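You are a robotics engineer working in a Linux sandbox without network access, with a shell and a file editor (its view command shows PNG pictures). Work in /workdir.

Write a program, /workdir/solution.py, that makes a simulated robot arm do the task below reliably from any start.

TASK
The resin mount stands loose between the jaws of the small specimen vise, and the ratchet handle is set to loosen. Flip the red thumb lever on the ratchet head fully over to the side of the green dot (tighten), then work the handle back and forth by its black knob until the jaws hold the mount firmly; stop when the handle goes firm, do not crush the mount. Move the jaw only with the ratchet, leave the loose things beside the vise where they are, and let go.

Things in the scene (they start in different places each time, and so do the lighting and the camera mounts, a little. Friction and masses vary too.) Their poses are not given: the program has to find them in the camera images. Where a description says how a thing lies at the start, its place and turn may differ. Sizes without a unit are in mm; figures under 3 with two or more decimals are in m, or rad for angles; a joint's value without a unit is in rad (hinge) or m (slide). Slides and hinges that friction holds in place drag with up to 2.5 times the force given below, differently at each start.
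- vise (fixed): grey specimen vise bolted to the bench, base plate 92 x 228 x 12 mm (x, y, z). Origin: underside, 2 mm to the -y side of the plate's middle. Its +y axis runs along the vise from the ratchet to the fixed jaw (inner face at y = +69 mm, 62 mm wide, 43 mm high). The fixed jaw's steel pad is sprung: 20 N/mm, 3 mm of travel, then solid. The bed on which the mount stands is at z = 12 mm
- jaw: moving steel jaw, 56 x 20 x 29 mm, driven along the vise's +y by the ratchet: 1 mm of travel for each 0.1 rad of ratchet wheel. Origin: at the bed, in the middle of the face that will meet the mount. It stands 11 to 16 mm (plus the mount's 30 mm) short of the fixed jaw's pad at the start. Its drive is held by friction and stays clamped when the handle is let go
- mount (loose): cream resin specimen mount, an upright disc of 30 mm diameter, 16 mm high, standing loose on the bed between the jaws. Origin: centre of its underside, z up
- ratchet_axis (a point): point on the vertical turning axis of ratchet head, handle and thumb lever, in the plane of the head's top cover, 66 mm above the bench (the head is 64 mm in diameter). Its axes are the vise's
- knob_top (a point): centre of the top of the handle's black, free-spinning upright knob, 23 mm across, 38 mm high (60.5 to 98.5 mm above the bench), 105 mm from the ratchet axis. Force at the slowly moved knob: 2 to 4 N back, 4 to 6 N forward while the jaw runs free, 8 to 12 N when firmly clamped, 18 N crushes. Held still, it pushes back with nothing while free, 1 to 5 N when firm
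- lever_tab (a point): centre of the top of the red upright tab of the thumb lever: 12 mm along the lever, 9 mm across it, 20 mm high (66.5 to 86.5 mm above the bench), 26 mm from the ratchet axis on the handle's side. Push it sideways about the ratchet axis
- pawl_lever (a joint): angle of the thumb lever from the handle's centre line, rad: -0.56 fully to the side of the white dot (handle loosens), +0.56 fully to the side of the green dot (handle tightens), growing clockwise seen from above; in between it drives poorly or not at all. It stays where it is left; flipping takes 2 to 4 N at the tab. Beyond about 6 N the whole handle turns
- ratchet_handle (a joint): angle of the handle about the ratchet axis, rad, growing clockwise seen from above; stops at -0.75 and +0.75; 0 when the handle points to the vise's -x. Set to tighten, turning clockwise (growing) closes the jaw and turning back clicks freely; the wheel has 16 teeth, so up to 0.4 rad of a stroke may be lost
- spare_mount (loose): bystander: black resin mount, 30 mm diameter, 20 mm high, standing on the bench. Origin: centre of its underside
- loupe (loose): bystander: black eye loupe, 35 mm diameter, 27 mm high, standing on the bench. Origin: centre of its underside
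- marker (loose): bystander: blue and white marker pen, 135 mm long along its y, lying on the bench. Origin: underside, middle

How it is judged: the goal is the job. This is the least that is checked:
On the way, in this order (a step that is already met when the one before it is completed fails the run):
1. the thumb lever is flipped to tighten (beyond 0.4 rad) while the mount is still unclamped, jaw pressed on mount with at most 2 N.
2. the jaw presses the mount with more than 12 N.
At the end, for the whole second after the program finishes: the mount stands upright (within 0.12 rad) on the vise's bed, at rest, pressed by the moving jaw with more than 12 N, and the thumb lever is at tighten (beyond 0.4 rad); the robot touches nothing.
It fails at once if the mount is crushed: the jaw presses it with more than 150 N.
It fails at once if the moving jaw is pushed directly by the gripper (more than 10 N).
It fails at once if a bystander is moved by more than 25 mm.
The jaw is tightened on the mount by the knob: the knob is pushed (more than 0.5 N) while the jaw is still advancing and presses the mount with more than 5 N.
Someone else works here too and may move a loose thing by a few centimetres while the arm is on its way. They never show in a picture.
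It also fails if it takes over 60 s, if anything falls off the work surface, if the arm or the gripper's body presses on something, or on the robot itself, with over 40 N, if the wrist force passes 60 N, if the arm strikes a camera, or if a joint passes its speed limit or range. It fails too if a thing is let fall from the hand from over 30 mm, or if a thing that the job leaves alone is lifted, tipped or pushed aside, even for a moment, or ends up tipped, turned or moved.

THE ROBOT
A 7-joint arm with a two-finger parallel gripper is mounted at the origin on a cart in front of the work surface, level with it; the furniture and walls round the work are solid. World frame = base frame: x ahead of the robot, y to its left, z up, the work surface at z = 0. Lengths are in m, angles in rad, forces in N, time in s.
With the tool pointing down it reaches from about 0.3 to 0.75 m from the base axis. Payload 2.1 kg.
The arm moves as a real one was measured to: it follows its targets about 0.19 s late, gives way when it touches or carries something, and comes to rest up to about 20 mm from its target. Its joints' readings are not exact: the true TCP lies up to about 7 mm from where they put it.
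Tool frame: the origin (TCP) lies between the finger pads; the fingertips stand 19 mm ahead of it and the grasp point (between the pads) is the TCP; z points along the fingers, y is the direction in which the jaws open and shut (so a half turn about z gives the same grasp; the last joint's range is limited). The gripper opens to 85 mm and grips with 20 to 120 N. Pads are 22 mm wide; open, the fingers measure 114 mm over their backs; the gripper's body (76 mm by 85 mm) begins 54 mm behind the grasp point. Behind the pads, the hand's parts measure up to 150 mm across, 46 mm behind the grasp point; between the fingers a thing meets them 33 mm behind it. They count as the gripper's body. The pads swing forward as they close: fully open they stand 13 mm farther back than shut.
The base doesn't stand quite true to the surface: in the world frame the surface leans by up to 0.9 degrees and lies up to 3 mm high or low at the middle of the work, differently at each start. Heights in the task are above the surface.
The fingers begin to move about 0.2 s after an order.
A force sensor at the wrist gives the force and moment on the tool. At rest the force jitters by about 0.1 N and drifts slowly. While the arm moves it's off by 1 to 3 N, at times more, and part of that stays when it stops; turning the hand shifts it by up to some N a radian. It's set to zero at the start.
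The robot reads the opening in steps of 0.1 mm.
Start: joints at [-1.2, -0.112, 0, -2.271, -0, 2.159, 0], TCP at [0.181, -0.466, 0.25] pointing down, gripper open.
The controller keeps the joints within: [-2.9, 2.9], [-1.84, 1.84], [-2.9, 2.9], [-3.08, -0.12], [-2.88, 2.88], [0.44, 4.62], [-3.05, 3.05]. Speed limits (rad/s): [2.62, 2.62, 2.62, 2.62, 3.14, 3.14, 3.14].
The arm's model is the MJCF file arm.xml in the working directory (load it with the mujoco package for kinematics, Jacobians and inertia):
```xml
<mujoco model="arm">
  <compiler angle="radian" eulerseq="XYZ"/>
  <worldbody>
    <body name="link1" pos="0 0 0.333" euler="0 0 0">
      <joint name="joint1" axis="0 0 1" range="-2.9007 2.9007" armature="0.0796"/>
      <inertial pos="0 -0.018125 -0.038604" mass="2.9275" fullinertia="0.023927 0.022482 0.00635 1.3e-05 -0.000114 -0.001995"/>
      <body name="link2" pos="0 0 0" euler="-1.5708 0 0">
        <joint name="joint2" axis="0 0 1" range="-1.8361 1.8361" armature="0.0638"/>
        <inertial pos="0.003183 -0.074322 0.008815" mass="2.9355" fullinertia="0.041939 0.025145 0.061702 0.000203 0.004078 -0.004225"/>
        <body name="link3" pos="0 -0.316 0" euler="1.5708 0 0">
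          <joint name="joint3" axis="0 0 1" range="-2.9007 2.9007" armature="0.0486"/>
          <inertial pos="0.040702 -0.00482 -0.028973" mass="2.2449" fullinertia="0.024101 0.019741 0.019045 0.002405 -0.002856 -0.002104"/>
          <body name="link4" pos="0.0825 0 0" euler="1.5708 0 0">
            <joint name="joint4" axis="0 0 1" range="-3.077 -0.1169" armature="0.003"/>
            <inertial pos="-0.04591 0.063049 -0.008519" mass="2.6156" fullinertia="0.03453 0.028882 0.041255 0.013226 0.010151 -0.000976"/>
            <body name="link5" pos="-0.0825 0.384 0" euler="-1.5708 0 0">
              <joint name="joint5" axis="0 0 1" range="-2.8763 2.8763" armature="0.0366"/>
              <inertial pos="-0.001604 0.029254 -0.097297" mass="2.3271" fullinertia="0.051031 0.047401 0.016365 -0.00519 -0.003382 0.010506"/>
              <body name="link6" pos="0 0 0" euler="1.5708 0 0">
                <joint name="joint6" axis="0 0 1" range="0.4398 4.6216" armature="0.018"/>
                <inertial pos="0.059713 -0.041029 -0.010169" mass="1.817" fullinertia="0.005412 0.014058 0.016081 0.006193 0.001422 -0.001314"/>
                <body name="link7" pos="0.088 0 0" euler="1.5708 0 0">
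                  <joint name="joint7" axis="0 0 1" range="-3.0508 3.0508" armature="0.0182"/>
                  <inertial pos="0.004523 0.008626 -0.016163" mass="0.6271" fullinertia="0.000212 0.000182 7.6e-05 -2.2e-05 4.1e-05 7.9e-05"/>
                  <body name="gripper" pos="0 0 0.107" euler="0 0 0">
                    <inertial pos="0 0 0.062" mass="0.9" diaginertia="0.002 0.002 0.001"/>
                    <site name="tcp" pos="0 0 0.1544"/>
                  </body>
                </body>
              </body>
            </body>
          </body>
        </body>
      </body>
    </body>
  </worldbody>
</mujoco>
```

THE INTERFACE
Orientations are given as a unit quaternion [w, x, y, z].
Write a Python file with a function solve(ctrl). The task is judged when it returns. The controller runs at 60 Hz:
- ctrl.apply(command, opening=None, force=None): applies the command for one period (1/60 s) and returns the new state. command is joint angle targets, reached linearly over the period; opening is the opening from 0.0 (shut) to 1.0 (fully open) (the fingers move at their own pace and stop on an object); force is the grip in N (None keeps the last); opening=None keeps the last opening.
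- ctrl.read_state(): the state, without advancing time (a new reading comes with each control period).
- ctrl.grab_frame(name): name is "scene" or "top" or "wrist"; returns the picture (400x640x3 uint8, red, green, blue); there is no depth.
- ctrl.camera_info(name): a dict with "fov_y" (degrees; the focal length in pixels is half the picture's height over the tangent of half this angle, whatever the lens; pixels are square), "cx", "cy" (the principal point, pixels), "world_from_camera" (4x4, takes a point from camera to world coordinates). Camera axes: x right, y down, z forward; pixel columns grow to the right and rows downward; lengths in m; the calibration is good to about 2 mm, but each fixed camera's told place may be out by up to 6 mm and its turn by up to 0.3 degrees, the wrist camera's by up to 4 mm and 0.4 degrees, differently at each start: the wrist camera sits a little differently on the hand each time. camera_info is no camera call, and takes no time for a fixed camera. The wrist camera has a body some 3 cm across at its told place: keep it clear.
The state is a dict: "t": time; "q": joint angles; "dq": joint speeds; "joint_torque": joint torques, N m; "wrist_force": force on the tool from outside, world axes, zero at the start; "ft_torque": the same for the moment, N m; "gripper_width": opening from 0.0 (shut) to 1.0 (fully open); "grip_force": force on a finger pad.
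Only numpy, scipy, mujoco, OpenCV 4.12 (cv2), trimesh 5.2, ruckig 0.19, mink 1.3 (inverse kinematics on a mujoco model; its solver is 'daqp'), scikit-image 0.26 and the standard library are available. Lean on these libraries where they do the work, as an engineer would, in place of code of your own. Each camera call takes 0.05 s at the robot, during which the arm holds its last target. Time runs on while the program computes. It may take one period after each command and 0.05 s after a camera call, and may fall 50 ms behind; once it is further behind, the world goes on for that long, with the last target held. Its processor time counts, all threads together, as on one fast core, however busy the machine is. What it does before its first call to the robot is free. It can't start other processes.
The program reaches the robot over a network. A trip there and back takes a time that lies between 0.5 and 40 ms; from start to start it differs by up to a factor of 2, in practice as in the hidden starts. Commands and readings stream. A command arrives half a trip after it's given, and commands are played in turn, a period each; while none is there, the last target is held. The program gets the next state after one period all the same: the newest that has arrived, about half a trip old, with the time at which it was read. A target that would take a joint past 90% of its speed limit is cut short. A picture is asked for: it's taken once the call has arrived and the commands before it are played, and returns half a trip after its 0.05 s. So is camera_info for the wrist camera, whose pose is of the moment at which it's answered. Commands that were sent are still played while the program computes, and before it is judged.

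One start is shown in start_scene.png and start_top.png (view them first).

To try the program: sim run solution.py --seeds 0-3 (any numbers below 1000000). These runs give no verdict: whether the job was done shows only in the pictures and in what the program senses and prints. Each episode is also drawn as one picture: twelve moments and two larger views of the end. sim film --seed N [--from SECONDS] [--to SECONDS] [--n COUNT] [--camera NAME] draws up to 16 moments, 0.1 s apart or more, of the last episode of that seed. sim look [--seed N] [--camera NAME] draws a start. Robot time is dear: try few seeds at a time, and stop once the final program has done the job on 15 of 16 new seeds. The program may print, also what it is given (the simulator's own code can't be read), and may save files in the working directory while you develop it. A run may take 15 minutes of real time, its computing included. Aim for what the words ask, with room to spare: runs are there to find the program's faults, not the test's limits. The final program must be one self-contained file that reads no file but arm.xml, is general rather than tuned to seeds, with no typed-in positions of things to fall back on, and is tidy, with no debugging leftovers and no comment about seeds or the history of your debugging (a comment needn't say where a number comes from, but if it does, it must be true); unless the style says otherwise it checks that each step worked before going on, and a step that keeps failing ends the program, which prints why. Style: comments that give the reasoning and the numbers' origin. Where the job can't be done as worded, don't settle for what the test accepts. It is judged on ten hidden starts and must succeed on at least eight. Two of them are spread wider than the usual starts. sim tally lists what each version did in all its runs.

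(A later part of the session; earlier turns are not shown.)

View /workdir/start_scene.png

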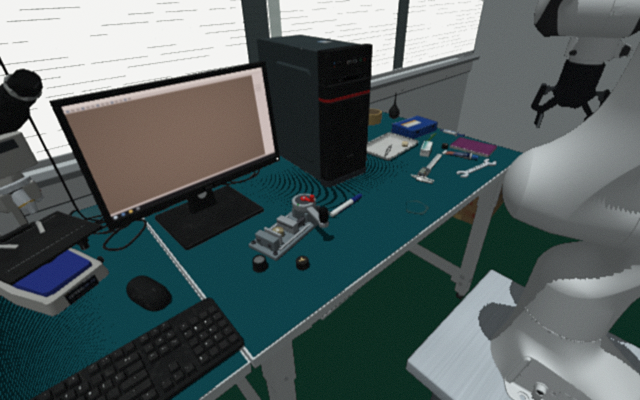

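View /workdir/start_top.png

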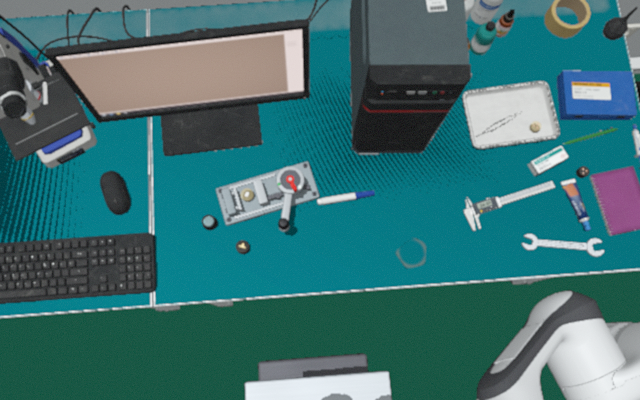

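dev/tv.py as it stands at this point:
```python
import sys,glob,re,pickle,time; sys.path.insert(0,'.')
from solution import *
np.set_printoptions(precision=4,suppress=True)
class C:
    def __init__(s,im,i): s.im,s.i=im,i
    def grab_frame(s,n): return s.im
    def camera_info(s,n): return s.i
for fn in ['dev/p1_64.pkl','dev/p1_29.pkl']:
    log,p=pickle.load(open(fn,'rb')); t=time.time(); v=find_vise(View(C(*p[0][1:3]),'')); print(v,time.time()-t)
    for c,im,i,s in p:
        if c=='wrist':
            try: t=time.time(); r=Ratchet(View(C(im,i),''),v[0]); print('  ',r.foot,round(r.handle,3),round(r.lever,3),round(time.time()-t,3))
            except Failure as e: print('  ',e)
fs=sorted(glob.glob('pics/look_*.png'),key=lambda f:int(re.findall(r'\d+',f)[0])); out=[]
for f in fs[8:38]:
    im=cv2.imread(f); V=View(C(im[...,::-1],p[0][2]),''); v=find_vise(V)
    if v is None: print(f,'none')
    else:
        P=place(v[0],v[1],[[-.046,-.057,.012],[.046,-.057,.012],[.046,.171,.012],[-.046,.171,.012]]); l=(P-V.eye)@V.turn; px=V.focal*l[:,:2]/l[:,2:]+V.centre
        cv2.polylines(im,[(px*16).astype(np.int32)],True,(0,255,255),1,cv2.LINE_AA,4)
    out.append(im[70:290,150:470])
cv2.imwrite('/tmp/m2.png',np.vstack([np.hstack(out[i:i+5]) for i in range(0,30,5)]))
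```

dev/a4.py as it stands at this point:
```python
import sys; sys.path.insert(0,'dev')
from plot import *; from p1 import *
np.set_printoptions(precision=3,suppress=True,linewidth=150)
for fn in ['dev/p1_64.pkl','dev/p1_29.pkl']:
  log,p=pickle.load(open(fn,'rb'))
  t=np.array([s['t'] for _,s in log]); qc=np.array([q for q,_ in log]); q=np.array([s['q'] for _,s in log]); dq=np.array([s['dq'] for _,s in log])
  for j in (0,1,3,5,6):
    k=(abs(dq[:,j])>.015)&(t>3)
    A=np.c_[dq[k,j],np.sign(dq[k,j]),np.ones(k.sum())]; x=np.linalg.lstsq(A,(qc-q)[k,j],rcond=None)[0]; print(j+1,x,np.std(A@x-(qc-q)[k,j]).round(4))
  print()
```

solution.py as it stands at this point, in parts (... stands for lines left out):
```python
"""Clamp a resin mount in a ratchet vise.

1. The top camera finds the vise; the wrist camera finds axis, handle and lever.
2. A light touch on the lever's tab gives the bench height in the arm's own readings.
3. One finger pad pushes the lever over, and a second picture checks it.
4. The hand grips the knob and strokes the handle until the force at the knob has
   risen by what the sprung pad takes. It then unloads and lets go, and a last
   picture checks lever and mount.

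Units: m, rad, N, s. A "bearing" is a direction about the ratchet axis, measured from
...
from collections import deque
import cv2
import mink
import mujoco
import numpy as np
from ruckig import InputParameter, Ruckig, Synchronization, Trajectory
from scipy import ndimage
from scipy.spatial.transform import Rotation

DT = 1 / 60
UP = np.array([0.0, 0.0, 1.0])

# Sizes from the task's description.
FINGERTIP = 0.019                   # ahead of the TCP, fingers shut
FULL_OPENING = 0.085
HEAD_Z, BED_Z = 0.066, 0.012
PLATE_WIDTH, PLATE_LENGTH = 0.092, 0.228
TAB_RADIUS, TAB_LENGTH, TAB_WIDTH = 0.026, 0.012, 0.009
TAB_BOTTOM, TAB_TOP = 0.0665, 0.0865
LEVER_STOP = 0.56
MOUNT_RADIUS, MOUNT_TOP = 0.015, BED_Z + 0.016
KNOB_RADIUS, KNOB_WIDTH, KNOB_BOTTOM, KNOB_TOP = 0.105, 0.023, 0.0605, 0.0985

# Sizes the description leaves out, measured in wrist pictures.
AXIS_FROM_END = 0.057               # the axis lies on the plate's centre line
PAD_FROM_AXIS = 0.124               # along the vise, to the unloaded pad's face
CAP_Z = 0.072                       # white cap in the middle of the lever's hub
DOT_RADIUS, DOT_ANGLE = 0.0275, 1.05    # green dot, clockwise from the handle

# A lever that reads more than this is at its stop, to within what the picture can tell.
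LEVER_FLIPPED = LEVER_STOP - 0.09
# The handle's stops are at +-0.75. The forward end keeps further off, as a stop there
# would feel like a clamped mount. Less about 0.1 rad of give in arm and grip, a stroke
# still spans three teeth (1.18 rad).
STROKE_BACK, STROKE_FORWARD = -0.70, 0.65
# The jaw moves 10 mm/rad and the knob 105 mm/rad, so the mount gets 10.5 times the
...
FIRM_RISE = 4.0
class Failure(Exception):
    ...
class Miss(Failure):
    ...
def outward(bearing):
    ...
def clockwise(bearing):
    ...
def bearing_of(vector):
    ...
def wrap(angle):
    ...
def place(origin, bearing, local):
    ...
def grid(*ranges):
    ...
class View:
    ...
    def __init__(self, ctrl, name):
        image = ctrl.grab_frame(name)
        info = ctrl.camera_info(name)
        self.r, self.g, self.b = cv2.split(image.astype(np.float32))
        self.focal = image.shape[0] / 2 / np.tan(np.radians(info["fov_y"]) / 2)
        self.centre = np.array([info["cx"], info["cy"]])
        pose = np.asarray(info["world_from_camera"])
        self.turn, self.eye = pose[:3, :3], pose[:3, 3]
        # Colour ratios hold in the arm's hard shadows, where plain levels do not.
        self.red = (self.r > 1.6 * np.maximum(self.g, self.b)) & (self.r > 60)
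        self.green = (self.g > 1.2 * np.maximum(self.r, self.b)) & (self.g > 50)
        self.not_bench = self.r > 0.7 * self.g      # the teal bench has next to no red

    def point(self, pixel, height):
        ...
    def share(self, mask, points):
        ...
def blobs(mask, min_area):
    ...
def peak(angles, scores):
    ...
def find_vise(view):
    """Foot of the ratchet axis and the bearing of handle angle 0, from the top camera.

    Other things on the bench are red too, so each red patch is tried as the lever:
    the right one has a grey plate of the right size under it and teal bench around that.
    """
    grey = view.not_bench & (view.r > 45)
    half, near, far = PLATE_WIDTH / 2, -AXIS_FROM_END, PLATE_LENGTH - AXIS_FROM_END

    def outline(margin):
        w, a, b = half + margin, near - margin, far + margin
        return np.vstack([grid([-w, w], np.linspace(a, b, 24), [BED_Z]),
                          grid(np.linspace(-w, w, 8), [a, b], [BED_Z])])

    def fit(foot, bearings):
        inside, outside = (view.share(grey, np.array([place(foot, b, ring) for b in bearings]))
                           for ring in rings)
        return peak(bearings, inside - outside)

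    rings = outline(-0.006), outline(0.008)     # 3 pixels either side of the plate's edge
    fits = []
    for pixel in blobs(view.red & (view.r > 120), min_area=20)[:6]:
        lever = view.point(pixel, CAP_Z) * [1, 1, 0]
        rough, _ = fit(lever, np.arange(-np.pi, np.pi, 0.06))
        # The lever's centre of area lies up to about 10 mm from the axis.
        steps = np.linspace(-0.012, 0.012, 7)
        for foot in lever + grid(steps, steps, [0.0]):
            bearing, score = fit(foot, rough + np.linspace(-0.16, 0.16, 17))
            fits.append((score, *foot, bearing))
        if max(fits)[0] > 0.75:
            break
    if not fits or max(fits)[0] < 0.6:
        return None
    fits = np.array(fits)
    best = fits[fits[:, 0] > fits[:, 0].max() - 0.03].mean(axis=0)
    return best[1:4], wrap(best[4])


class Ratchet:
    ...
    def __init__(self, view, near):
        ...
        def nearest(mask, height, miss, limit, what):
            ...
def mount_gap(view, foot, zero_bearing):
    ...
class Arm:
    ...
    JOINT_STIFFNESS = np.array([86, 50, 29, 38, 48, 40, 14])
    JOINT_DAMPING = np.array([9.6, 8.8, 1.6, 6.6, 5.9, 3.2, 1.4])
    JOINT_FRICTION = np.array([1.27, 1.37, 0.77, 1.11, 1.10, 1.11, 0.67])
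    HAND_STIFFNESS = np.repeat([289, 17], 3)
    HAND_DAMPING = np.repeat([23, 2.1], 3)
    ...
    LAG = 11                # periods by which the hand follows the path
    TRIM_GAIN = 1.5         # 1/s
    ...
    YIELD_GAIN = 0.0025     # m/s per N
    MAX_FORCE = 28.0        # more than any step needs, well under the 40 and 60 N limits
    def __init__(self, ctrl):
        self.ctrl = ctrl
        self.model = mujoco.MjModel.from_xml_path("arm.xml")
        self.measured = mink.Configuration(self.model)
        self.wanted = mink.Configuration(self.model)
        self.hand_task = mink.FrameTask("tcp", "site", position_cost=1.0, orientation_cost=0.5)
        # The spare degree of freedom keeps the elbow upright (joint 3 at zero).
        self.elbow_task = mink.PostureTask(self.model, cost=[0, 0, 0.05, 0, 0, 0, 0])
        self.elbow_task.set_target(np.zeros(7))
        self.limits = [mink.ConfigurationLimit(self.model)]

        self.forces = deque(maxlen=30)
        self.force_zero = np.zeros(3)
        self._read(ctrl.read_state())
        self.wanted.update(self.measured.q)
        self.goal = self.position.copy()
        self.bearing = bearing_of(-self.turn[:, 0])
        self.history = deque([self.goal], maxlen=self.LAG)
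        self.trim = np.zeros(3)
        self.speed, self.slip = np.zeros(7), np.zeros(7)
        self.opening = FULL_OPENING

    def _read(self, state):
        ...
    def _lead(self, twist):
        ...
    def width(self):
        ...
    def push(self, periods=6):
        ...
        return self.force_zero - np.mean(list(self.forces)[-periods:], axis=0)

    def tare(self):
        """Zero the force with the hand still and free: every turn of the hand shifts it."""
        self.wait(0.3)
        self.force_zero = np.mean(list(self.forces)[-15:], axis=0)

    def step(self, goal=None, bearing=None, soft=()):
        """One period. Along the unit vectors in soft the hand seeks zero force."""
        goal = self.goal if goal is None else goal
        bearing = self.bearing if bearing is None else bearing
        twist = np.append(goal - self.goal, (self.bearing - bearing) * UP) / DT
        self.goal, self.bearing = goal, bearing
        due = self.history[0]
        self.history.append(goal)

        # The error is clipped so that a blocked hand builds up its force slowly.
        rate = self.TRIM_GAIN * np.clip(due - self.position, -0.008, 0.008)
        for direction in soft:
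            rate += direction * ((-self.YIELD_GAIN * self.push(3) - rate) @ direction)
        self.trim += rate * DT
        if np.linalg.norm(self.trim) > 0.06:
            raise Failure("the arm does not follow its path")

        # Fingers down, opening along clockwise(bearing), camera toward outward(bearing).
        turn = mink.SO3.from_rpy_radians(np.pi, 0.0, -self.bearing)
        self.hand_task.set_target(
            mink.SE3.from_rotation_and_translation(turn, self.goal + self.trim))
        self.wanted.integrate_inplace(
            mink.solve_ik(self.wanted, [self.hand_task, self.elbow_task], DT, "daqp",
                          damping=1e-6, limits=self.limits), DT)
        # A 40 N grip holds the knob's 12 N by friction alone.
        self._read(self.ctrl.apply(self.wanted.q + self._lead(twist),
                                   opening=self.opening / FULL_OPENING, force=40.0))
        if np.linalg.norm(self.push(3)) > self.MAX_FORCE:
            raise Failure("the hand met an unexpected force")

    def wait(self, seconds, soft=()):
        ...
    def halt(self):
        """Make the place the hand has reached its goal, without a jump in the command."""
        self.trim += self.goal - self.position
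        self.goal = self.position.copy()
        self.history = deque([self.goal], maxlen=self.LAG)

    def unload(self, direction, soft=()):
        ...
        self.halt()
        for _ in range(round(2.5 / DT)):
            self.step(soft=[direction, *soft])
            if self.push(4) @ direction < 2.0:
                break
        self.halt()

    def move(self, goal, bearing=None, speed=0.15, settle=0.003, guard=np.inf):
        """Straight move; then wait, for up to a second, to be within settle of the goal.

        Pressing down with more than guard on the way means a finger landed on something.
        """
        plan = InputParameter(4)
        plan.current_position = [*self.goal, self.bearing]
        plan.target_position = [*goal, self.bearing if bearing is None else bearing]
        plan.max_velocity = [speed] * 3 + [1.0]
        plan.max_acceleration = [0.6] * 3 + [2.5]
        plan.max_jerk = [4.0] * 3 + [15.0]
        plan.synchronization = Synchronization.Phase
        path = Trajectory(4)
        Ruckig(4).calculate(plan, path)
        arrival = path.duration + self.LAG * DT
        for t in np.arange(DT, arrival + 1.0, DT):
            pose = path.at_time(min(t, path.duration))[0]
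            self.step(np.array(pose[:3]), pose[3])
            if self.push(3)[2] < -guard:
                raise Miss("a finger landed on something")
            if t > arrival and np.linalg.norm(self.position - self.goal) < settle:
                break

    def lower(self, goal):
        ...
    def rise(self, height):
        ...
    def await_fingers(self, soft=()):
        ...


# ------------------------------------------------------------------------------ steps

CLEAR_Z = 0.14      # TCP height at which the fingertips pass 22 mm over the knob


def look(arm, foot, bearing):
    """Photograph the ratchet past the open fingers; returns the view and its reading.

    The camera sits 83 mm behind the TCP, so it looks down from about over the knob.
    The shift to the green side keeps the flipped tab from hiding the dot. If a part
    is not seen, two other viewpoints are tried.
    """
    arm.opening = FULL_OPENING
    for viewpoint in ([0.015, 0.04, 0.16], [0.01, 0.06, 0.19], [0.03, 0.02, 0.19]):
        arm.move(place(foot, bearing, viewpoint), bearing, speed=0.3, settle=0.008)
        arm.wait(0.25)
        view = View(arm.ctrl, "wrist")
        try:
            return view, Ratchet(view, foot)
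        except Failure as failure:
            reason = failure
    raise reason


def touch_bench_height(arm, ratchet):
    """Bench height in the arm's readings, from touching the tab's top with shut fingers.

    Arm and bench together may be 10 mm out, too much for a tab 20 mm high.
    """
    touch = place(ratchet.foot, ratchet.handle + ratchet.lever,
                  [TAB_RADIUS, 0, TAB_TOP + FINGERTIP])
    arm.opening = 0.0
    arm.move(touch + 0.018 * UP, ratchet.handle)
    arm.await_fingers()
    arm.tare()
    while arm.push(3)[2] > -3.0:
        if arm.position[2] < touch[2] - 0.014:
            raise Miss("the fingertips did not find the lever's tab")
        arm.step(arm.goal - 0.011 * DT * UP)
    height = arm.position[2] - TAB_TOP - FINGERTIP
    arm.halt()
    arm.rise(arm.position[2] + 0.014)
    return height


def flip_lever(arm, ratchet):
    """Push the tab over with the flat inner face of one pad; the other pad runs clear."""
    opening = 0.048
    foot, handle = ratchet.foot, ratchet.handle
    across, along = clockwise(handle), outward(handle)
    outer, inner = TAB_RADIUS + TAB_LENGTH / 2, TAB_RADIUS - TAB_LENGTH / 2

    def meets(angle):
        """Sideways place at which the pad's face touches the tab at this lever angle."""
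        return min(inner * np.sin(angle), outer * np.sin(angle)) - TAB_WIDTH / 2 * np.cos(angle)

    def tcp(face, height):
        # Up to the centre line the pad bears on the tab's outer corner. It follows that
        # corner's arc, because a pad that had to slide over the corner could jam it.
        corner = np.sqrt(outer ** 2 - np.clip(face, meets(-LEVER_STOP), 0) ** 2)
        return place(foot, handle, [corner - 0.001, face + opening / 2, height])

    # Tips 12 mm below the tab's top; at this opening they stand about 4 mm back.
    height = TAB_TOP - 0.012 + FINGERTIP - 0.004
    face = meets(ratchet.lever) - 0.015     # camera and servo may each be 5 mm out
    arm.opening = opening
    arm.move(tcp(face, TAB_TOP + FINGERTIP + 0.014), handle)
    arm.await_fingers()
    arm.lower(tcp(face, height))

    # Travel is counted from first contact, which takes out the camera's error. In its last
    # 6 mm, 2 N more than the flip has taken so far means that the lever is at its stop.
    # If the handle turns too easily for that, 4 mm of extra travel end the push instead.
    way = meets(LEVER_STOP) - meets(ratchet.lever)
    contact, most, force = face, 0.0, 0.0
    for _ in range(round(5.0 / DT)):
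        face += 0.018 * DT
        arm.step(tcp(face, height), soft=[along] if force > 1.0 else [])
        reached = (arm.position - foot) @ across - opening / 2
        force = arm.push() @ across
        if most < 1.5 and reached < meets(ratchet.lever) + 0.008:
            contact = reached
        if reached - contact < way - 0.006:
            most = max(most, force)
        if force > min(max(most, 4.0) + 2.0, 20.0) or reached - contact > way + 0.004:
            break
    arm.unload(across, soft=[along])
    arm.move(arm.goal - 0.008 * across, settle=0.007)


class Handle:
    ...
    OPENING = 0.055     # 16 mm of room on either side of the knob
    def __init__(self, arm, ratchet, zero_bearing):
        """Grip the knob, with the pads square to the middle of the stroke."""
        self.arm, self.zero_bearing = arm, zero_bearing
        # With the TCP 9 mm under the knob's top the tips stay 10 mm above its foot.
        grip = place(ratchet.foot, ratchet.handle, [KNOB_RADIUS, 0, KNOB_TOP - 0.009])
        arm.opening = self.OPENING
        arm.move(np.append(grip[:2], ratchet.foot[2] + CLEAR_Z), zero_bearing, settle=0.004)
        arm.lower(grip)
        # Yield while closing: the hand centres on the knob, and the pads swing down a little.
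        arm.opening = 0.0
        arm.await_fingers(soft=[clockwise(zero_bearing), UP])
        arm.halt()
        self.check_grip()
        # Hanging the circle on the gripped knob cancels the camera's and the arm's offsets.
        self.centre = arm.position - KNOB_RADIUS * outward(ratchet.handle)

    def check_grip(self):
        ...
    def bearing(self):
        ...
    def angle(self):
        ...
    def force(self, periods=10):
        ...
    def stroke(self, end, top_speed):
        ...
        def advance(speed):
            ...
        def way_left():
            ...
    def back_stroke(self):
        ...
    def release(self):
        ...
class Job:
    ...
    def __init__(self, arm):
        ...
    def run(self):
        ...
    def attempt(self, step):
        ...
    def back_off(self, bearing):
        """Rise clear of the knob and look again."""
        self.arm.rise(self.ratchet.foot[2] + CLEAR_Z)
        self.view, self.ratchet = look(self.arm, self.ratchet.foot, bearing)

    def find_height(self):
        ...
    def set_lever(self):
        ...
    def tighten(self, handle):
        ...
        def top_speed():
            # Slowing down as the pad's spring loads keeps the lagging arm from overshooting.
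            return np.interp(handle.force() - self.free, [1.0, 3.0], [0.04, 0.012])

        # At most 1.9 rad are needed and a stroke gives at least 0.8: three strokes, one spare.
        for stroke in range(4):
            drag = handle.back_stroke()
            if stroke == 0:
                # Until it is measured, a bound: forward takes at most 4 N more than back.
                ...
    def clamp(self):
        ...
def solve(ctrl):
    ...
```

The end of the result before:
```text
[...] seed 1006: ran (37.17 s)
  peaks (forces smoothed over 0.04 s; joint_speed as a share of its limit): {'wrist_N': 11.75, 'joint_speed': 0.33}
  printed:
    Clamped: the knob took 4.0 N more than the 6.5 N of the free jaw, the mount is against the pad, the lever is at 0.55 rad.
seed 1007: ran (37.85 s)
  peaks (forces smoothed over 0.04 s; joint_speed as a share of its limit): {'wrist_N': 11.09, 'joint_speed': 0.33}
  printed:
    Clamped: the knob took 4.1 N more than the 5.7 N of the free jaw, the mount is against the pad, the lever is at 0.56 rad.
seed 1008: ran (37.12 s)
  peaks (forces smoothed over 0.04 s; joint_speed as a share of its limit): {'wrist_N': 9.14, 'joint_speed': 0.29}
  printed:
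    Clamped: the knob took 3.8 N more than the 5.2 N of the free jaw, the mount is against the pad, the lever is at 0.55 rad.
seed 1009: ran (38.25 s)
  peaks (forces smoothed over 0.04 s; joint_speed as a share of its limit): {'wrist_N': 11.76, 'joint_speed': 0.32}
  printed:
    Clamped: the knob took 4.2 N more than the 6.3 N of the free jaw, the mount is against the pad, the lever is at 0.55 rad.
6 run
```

```bash
cd /workdir; sim run solution.py --seeds 1010-1015 | grep -v drawn; sim tally; python -c "
import cv2,numpy as np,glob
I=[cv2.resize(cv2.imread(glob.glob(f'pics/film_*_{s}.png')[0])[715:1045,30:600],None,fx=.85,fy=.85) for s in range(1000,1016)]
cv2.imwrite('/tmp/m.png',np.vstack([np.hstack(I[i:i+4]) for i in range(0,16,4)]))"
```

View /tmp/m.png

```text
seed 1010: ran (4.52 s)
  peaks (forces smoothed over 0.04 s; joint_speed as a share of its limit): {'wrist_N': 36.81, 'joint_speed': 0.32}
  printed:
    Stopped: the hand met an unexpected force.
seed 1011: ran (38.77 s, 0.06 s of it while the program computed)
  peaks (forces smoothed over 0.04 s; joint_speed as a share of its limit): {'wrist_N': 9.61, 'joint_speed': 0.33}
  printed:
    Clamped: the knob took 3.9 N more than the 5.3 N of the free jaw, the mount is against the pad, the lever is at 0.55 rad.
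seed 1012: ran (36.42 s, 0.05 s of it while the program computed)
  peaks (forces smoothed over 0.04 s; joint_speed as a share of its limit): {'wrist_N': 10.88, 'joint_speed': 0.32}
  printed:
    Clamped: the knob took 4.0 N more than the 6.6 N of the free jaw, the mount is against the pad, the lever is at 0.57 rad.
seed 1013: ran (36.94 s, 0.05 s of it while the program computed)
  peaks (forces smoothed over 0.04 s; joint_speed as a share of its limit): {'wrist_N': 11.05, 'joint_speed': 0.32}
  printed:
    Clamped: the knob took 4.0 N more than the 6.6 N of the free jaw, the mount is against the pad, the lever is at 0.56 rad.
seed 1014: ran (36.97 s)
  peaks (forces smoothed over 0.04 s; joint_speed as a share of its limit): {'wrist_N': 9.88, 'joint_speed': 0.27}
  printed:
    Clamped: the knob took 4.3 N more than the 5.6 N of the free jaw, the mount is against the pad, the lever is at 0.56 rad.
seed 1015: ran (36.2 s)
  peaks (forces smoothed over 0.04 s; joint_speed as a share of its limit): {'wrist_N': 10.78, 'joint_speed': 0.32}
  printed:
    Clamped: the knob took 3.9 N more than the 6.6 N of the free jaw, the mount is against the pad, the lever is at 0.54 rad.
6 run
version 1, dev/p0.py: 1 runs, on seeds 0; peak wrist force 0 N, highest fall 0 mm, largest shift of a thing to be left alone 0 mm
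version 2, dev/p1.py: 2 runs, on seeds 0-1; peak wrist force 1 N, highest fall 0 mm, largest shift of a thing to be left alone 0 mm
version 3, dev/dbg.py: 1 runs, on seeds 0; peak wrist force 17 N, highest fall 0 mm, largest shift of a thing to be left alone 0 mm
version 4, dev/dbg.py: 1 runs, on seeds 1; peak wrist force 12 N, highest fall 0 mm, largest shift of a thing to be left alone 0 mm
version 5, dev/dbg.py: 3 runs, on seeds 5,8,15; peak wrist force 12 N, highest fall 0 mm, largest shift of a thing to be left alone 0 mm
version 6, dev/dbg.py: 2 runs, on seeds 3,5; peak wrist force 9 N, highest fall 0 mm, largest shift of a thing to be left alone 0 mm
version 7, dev/dbg.py: 2 runs, on seeds 2,4; peak wrist force 12 N, highest fall 0 mm, largest shift of a thing to be left alone 0 mm
version 8, solution.py as it stands: 16 runs, on seeds 1000-1015; peak wrist force 37 N, highest fall 0 mm, largest shift of a thing to be left alone 0 mm
```

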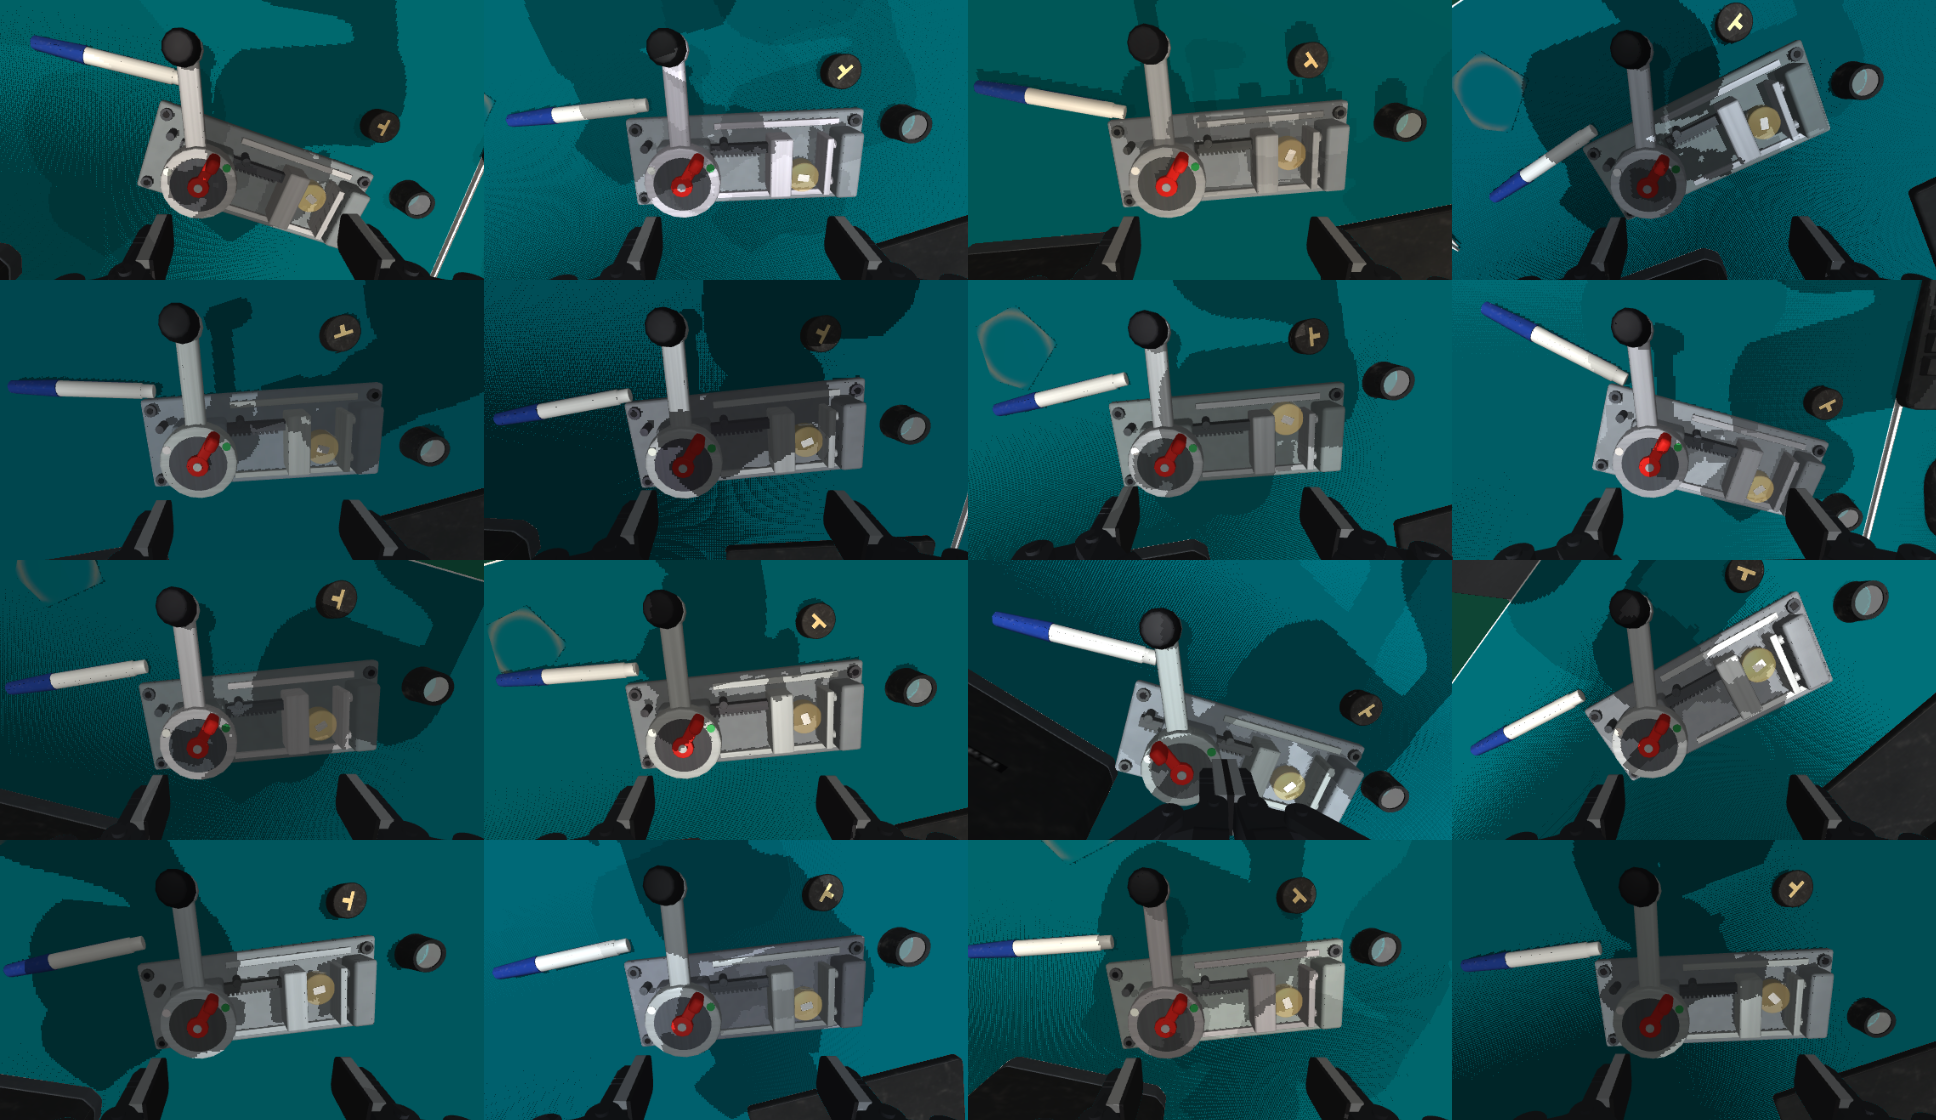

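```bash
cd /workdir; sim film --seed 1010 --from 2.4 --to 4.4 --n 6 --camera top; sim film --seed 1010 --from 2.4 --to 4.4 --n 6 --camera scene; ls -t pics | head -3
```

View /workdir/pics/film_28_1010.png

```text
picture: /workdir/pics/part_0_1010.png
picture: /workdir/pics/part_1_1010.png
part_1_1010.png
part_0_1010.png
film_28_1015.png
```

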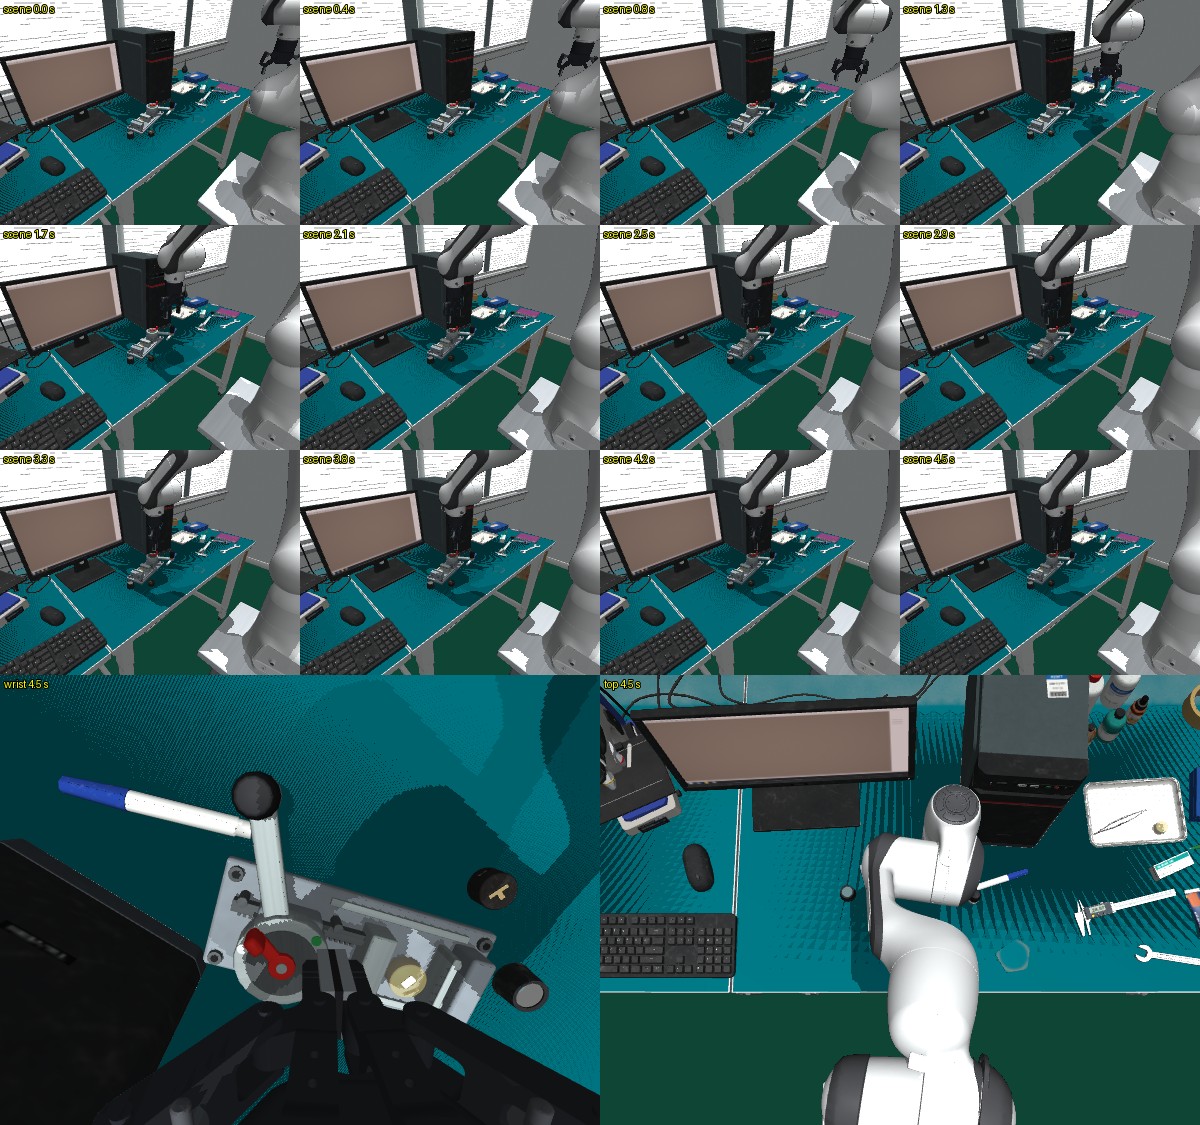

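View /workdir/pics/part_0_1010.png

```bash
cd /workdir; cat > dev/p2.py <<'E'
import pickle
def solve(ctrl):
    pickle.dump([(c,ctrl.grab_frame(c),ctrl.camera_info(c)) for c in ('top','scene')],open('dev/p2.pkl','wb'))
E
sim run dev/p2.py --seeds 1010; cat > dev/a5.py <<'E'
import sys,pickle; sys.path[:0]=['.']
from solution import *
class C:
    def __init__(s,im,i): s.im,s.i=im,i
    def grab_frame(s,n): return s.im
    def camera_info(s,n): return s.i
p=pickle.load(open('dev/p2.pkl','rb')); V=View(C(*p[0][1:]),''); print(find_vise(V),V.eye)
def rect(V,im,h,x0=.45,x1=.85):
    Y,X=np.meshgrid(np.linspace(.2,-.35,881),np.linspace(x1,x0,641)); P=np.dstack([X,Y,X*0+h]); l=(P-V.eye)@V.turn; px=(V.focal*l[...,:2]/l[...,2:]+V.centre).astype(np.float32)
    o=cv2.remap(im[...,::-1].copy(),px[...,0],px[...,1],cv2.INTER_CUBIC); o=(255*(o/255)**.7).astype(np.uint8)
    for k in range(0,881,80): cv2.line(o,(k,0),(k,640),(0,160,255)); cv2.putText(o,str(200-k*5//8),(k+2,14),0,.45,(0,255,255))
    for k in range(0,641,80): cv2.line(o,(0,k),(880,k),(0,160,255)); cv2.putText(o,str(850-k*5//8),(2,k-3),0,.45,(0,255,255))
    return o
log,q=pickle.load(open('dev/p1_64.pkl','rb')); c,im,i,s=q[9]; print(c); W=View(C(im,i),'')
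m=mink.Configuration(mujoco.MjModel.from_xml_path('arm.xml')); m.update(s['q']); print(m.get_transform_frame_to_world('tcp','site'))
cv2.imwrite('/tmp/m.png',np.vstack([np.hstack([rect(V,p[0][1],0),rect(V,p[0][1],.42)]),np.hstack([rect(W,im,.33),rect(W,im,.42)])]))
E
python dev/a5.py
```

View /tmp/m.png

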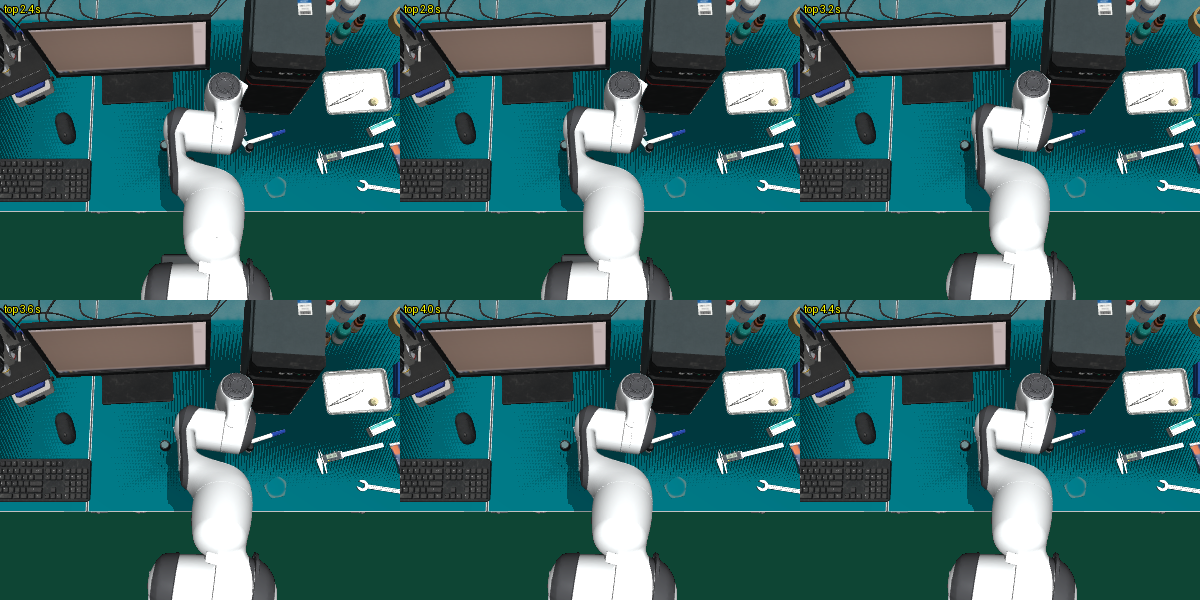

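```text
seed 1010: ran (1.42 s)
  peaks (forces smoothed over 0.04 s; joint_speed as a share of its limit): {'wrist_N': 0.04, 'joint_speed': 0.0}
1 run
(array([ 0.60236002, -0.08834918,  0.        ]), np.float64(-0.26730693930407634)) [ 0.25143677 -0.00386804  1.394725  ]
top
SE3(wxyz=[ 0.00127  0.99994  0.00921 -0.00654], xyz=[0.58128 0.05998 0.13777])
```

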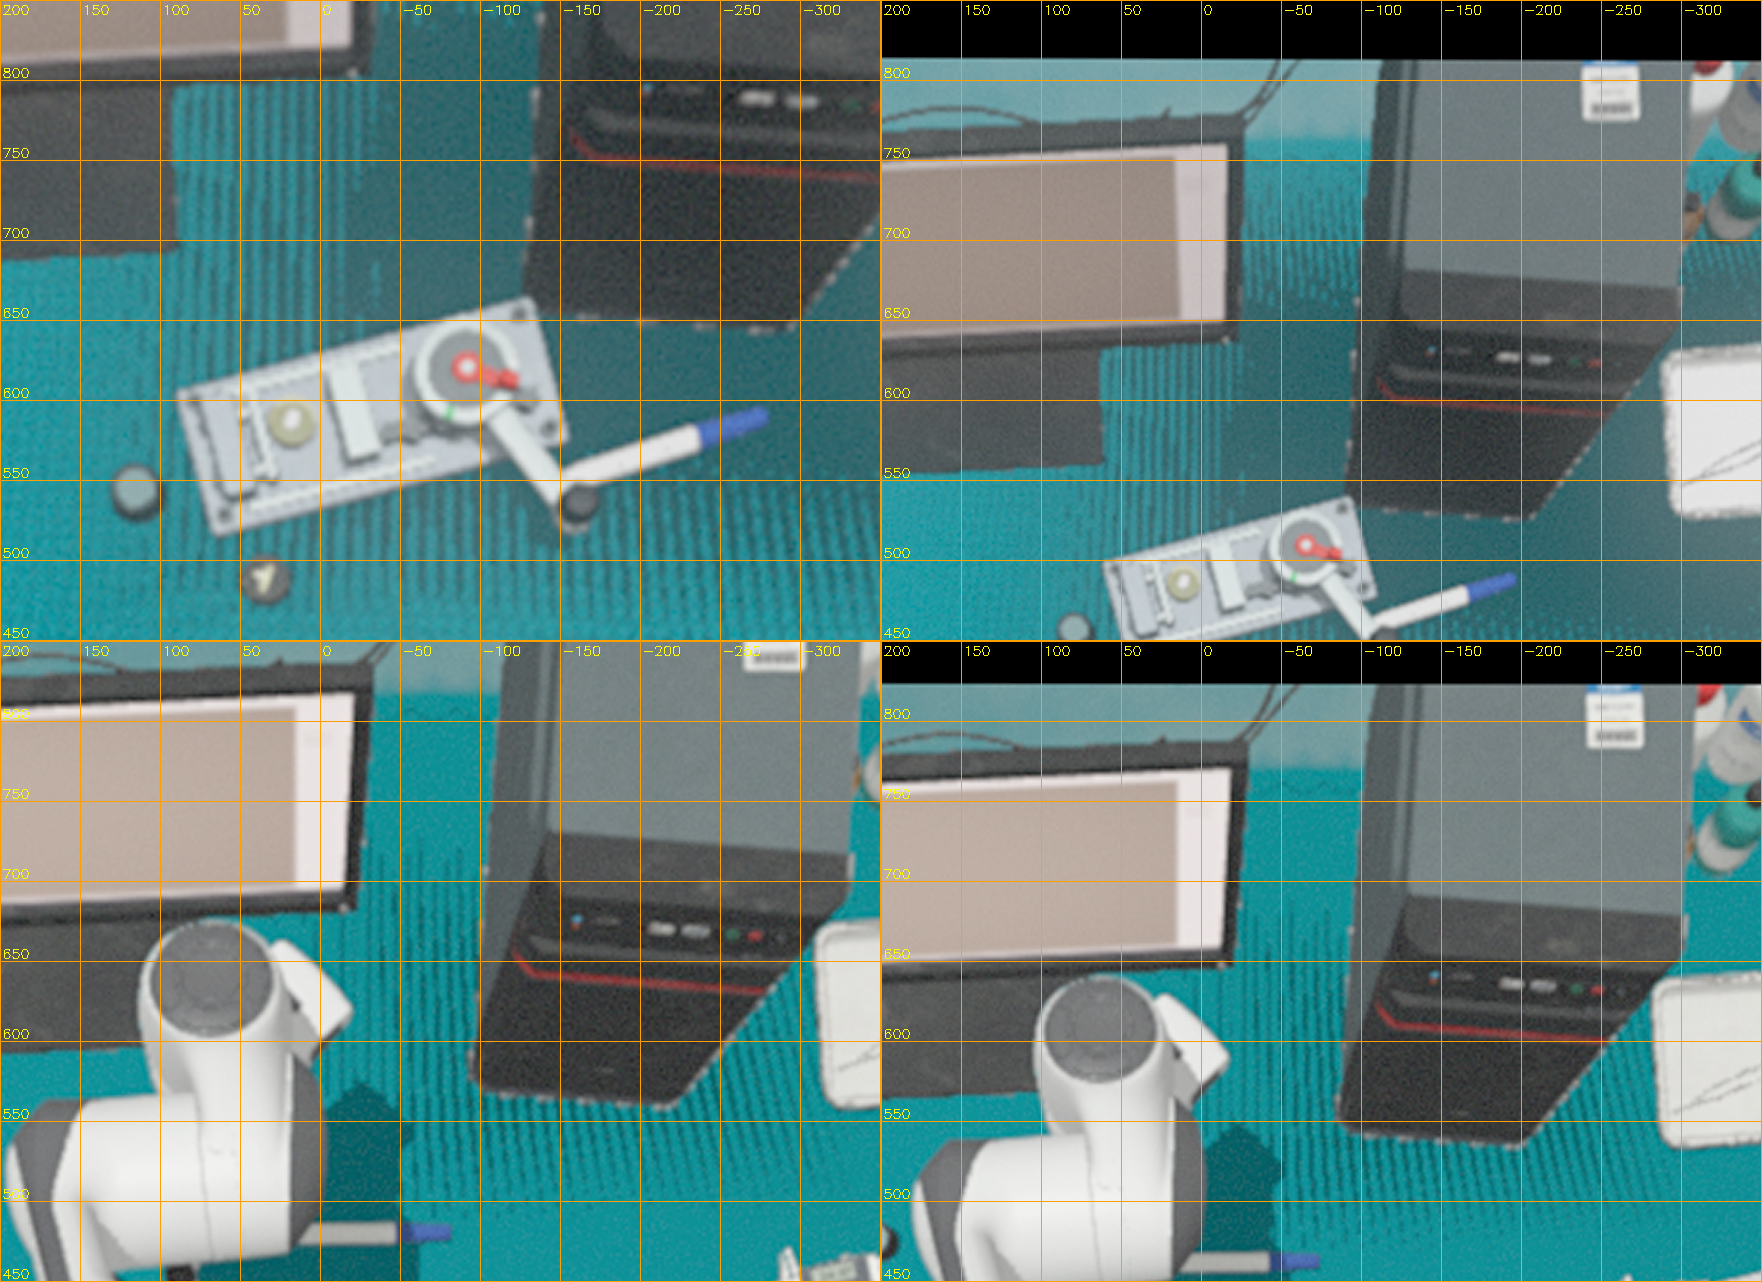

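```bash
cd /workdir; cp solution.py dev/v8.py; python - <<'E'
s=open('solution.py').read()
def rep(a,b):
    global s
    assert s.count(a)==1,a
    s=s.replace(a,b)
rep("A light touch on the lever's tab gives","A light touch on the knob gives")
rep("FINGERTIP = 0.019                   # ahead of the TCP, fingers shut\n","TIP_SHUT, TIP_OPEN = 0.019, 0.006   # fingertips ahead of the TCP\n")
rep('''# A lever that reads more''','''# Tall things may stand 50 mm behind the ratchet axis, and the arm's last link has a boss
# that sticks out 90 mm, about 190 mm above the TCP (seen in the top picture). Leaning the
# hand away by this angle draws the boss back 55 mm and leaves the pads' faces upright.
LEAN = 0.3
# A lever that reads more''')
rep('''        self.history = deque([self.goal], maxlen=self.LAG)
        self.trim = np.zeros(3)''','''        self.lean = 0.0
        self.history = deque([self.goal], maxlen=self.LAG)
        self.trim = np.zeros(3)''')
rep("def step(self, goal=None, bearing=None, soft=()):","def step(self, goal=None, bearing=None, lean=None, soft=()):")
rep('''        twist = np.append(goal - self.goal, (self.bearing - bearing) * UP) / DT
        self.goal, self.bearing = goal, bearing
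''','''        lean = self.lean if lean is None else lean
        spin = (self.bearing - bearing) * UP + (self.lean - lean) * clockwise(bearing)
        twist = np.append(goal - self.goal, spin) / DT
        self.goal, self.bearing, self.lean = goal, bearing, lean
''')
rep('''        # Fingers down, opening along clockwise(bearing), camera toward outward(bearing).
        turn = mink.SO3.from_rpy_radians(np.pi, 0.0, -self.bearing)''','''        # Fingers down and opening along clockwise(bearing); camera and lean toward outward.
        turn = mink.SO3.from_rpy_radians(np.pi, -lean, -bearing)''')
rep("def move(self, goal, bearing=None, speed=0.15, settle=0.003, guard=np.inf):","def move(self, goal, bearing=None, lean=None, speed=0.15, settle=0.003, guard=np.inf):")
a=s.index("        plan = InputParameter(4)"); b=s.index("        arrival =")
s=s[:a]+'''        plan = InputParameter(5)
        plan.current_position = [*self.goal, self.bearing, self.lean]
        plan.target_position = [*goal, self.bearing if bearing is None else bearing,
                                self.lean if lean is None else lean]
        plan.max_velocity = [speed] * 3 + [1.0, 0.5]
        plan.max_acceleration = [0.6] * 3 + [2.5, 1.2]
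        plan.max_jerk = [4.0] * 3 + [15.0, 8.0]
        plan.synchronization = Synchronization.Phase
        path = Trajectory(5)
        Ruckig(5).calculate(plan, path)
'''+s[b:]
rep("self.step(np.array(pose[:3]), pose[3])","self.step(np.array(pose[:3]), *pose[3:])")
a=s.index("def look(arm"); b=s.index("def flip_lever")
s=s[:a]+'''def look(arm, foot, bearing):
    """Photograph the ratchet from the knob's side; returns the view and its reading.

    The camera is swung to the green side of bearing, so that the flipped tab does not
    hide the dot. If a part is not seen, two other viewpoints are tried.
    """
    arm.opening = FULL_OPENING
    for swing, height in ((0.25, 0.20), (0.45, 0.24), (0.1, 0.22)):
        arm.move(place(foot, bearing + swing, [0.025, 0.015, height]), bearing + swing, LEAN,
                 speed=0.3, settle=0.008)
        arm.wait(0.25)
        view = View(arm.ctrl, "wrist")
        try:
            return view, Ratchet(view, foot)
        except Failure as failure:
            reason = failure
    raise reason


def touch_bench_height(arm, ratchet):
    """Bench height in the arm's readings, from touching the knob's top with shut fingers.

    Arm and bench together may be 10 mm out, too much for a tab 20 mm high.
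    """
    touch = place(ratchet.foot, ratchet.handle, [KNOB_RADIUS, 0, KNOB_TOP + TIP_SHUT])
    arm.opening = 0.0
    arm.move(touch + 0.02 * UP, lean=0.0)
    arm.await_fingers()
    arm.tare()
    while arm.push(3)[2] > -3.0:
        if arm.position[2] < touch[2] - 0.014:
            raise Miss("the fingertips did not find the knob's top")
        arm.step(arm.goal - 0.011 * DT * UP)
    height = arm.position[2] - KNOB_TOP - TIP_SHUT
    arm.halt()
    arm.rise(height + CLEAR_Z)
    return height


'''+s[b:]
rep('''    """Push the tab over with the flat inner face of one pad; the other pad runs clear."""
    opening = 0.048
''','''    """Push the tab over with the flat inner face of one pad.

    Fully open, the other pad runs clear and the hand keeps mostly over the vise itself.
    """
''')
rep("[corner - 0.001, face + opening / 2, height]","[corner - 0.001, face + FULL_OPENING / 2, height]")
rep('''    # Tips 12 mm below the tab's top; at this opening they stand about 4 mm back.
    height = TAB_TOP - 0.012 + FINGERTIP - 0.004
''','''    height = TAB_TOP - 0.012 + TIP_OPEN     # tips 12 mm down the tab, 8 mm over the head
''')
rep("    arm.opening = opening\n    arm.move(tcp(face, TAB_TOP + FINGERTIP + 0.014), handle)\n","    arm.opening = FULL_OPENING\n    arm.move(tcp(face, CLEAR_Z - 0.015), handle, LEAN)\n")
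rep("@ across - opening / 2","@ across - FULL_OPENING / 2")
rep('''        # With the TCP 9 mm under the knob's top the tips stay 10 mm above its foot.
        grip = place(ratchet.foot, ratchet.handle, [KNOB_RADIUS, 0, KNOB_TOP - 0.009])
''','''        # With the TCP 9 mm under the knob's top the tips stay about 10 mm above its foot.
        # The 3 mm centre the leaning pads on the knob's widest part, 10 mm further down.
        grip = (place(ratchet.foot, ratchet.handle, [KNOB_RADIUS, 0, KNOB_TOP - 0.009])
                + 0.003 * outward(zero_bearing))
''')
rep("CLEAR_Z), zero_bearing, settle=0.004)","CLEAR_Z), zero_bearing, LEAN, settle=0.004)")
rep('''        """Rise clear of the knob and look again."""
        self.arm.rise(self.ratchet.foot[2] + CLEAR_Z)
        self.view, self.ratchet = look(self.arm, self.ratchet.foot, bearing)''','''        """Rise clear of the knob and look again, with the handle at about this bearing."""
        self.arm.rise(self.ratchet.foot[2] + CLEAR_Z)
        # From the mount's side of the stroke, so that the mount is well in view too.
        bearing = max(bearing, self.zero_bearing)
        self.view, self.ratchet = look(self.arm, self.ratchet.foot, bearing)''')
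rep("a bound: forward takes at most 4 N more than back.","a bound: forward takes 4 N more than back at most, +1 N.")
rep("view.red & (view.r > 120)","view.red & (view.r > 90)")
rep("self.not_bench = self.r > 0.7 * self.g ","self.not_bench = self.r > 0.6 * self.g ")
open('solution.py','w').write(s)
E
grep -n FINGERTIP solution.py; python dev/tv.py | head -1; python dev/dim.py
mkdir -p dev/scan; for s in $(seq 2000 2119); do f=$(sim look --seed $s --camera top | awk '{print $2}'); cp $f dev/scan/$s.png; done
cat > dev/scan.py <<'E'
import sys,pickle,glob; sys.path[:0]=['.']
from solution import *
class C:
    def __init__(s,im,i): s.im,s.i=im,i
    def grab_frame(s,n): return s.im
    def camera_info(s,n): return s.i
_,ref,info=pickle.load(open('dev/p2.pkl','rb'))[0]
sift=cv2.SIFT_create(); k0,d0=sift.detectAndCompute(ref,None); R=[]
for f in sorted(glob.glob('dev/scan/*.png')):
    im=cv2.imread(f)[...,::-1].copy(); k,d=sift.detectAndCompute(im,None)
    m=[a for a,b in cv2.BFMatcher().knnMatch(d,d0,k=2) if a.distance<.75*b.distance]
    H,_=cv2.findHomography(np.float32([k[a.queryIdx].pt for a in m]),np.float32([k0[a.trainIdx].pt for a in m]),cv2.RANSAC,2.5)
    v=find_vise(View(C(cv2.warpPerspective(im,H,(640,400)),info),''))
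    if v is None: print(f,'none'); continue
    x,y=v[0][:2]; R.append((round(float(np.hypot(.66-x,max(0,y+.125))),3),f[-8:-4],round(float(x),3),round(float(y),3),round(float(v[1]),2)))
R.sort(); [print(r) for r in R[:10]]; A=np.array([r[2:] for r in R]); print(len(R),A.min(0),A.max(0))
cv2.imwrite('/tmp/m.png',np.vstack([np.hstack([cv2.imread(f'dev/scan/{r[1]}.png')[70:290,170:490] for r in R[i:i+4]]) for i in (0,4)]))
E
python dev/scan.py
```

View /tmp/m.png

```text
(array([0.5959, 0.0674, 0.    ]), np.float64(-0.1075926535897902)) 0.1952822208404541
[0.5, 0.5, 0.5] 32 ['lever']
[0.7, 0.7, 0.7] 32 []
[1.35, 1.35, 1.35] 32 []
[1.1, 1, 0.88] 32 []
[0.88, 1, 1.1] 32 ["ver's tab", 'top']
(0.07, '2116', 0.604, -0.083, -0.25)
(0.076, '2105', 0.604, -0.074, -0.18)
(0.079, '2062', 0.581, -0.157, 0.02)
(0.095, '2093', 0.574, -0.086, -0.3)
(0.095, '2119', 0.627, -0.036, -0.1)
(0.096, '2008', 0.57, -0.092, 0.34)
(0.097, '2050', 0.578, -0.075, 0.3)
(0.098, '2048', 0.583, -0.065, -0.16)
(0.099, '2042', 0.562, -0.119, 0.31)
(0.104, '2076', 0.616, -0.031, -0.3)
120 [ 0.498 -0.171 -0.37 ] [0.627 0.117 0.35 ]
```

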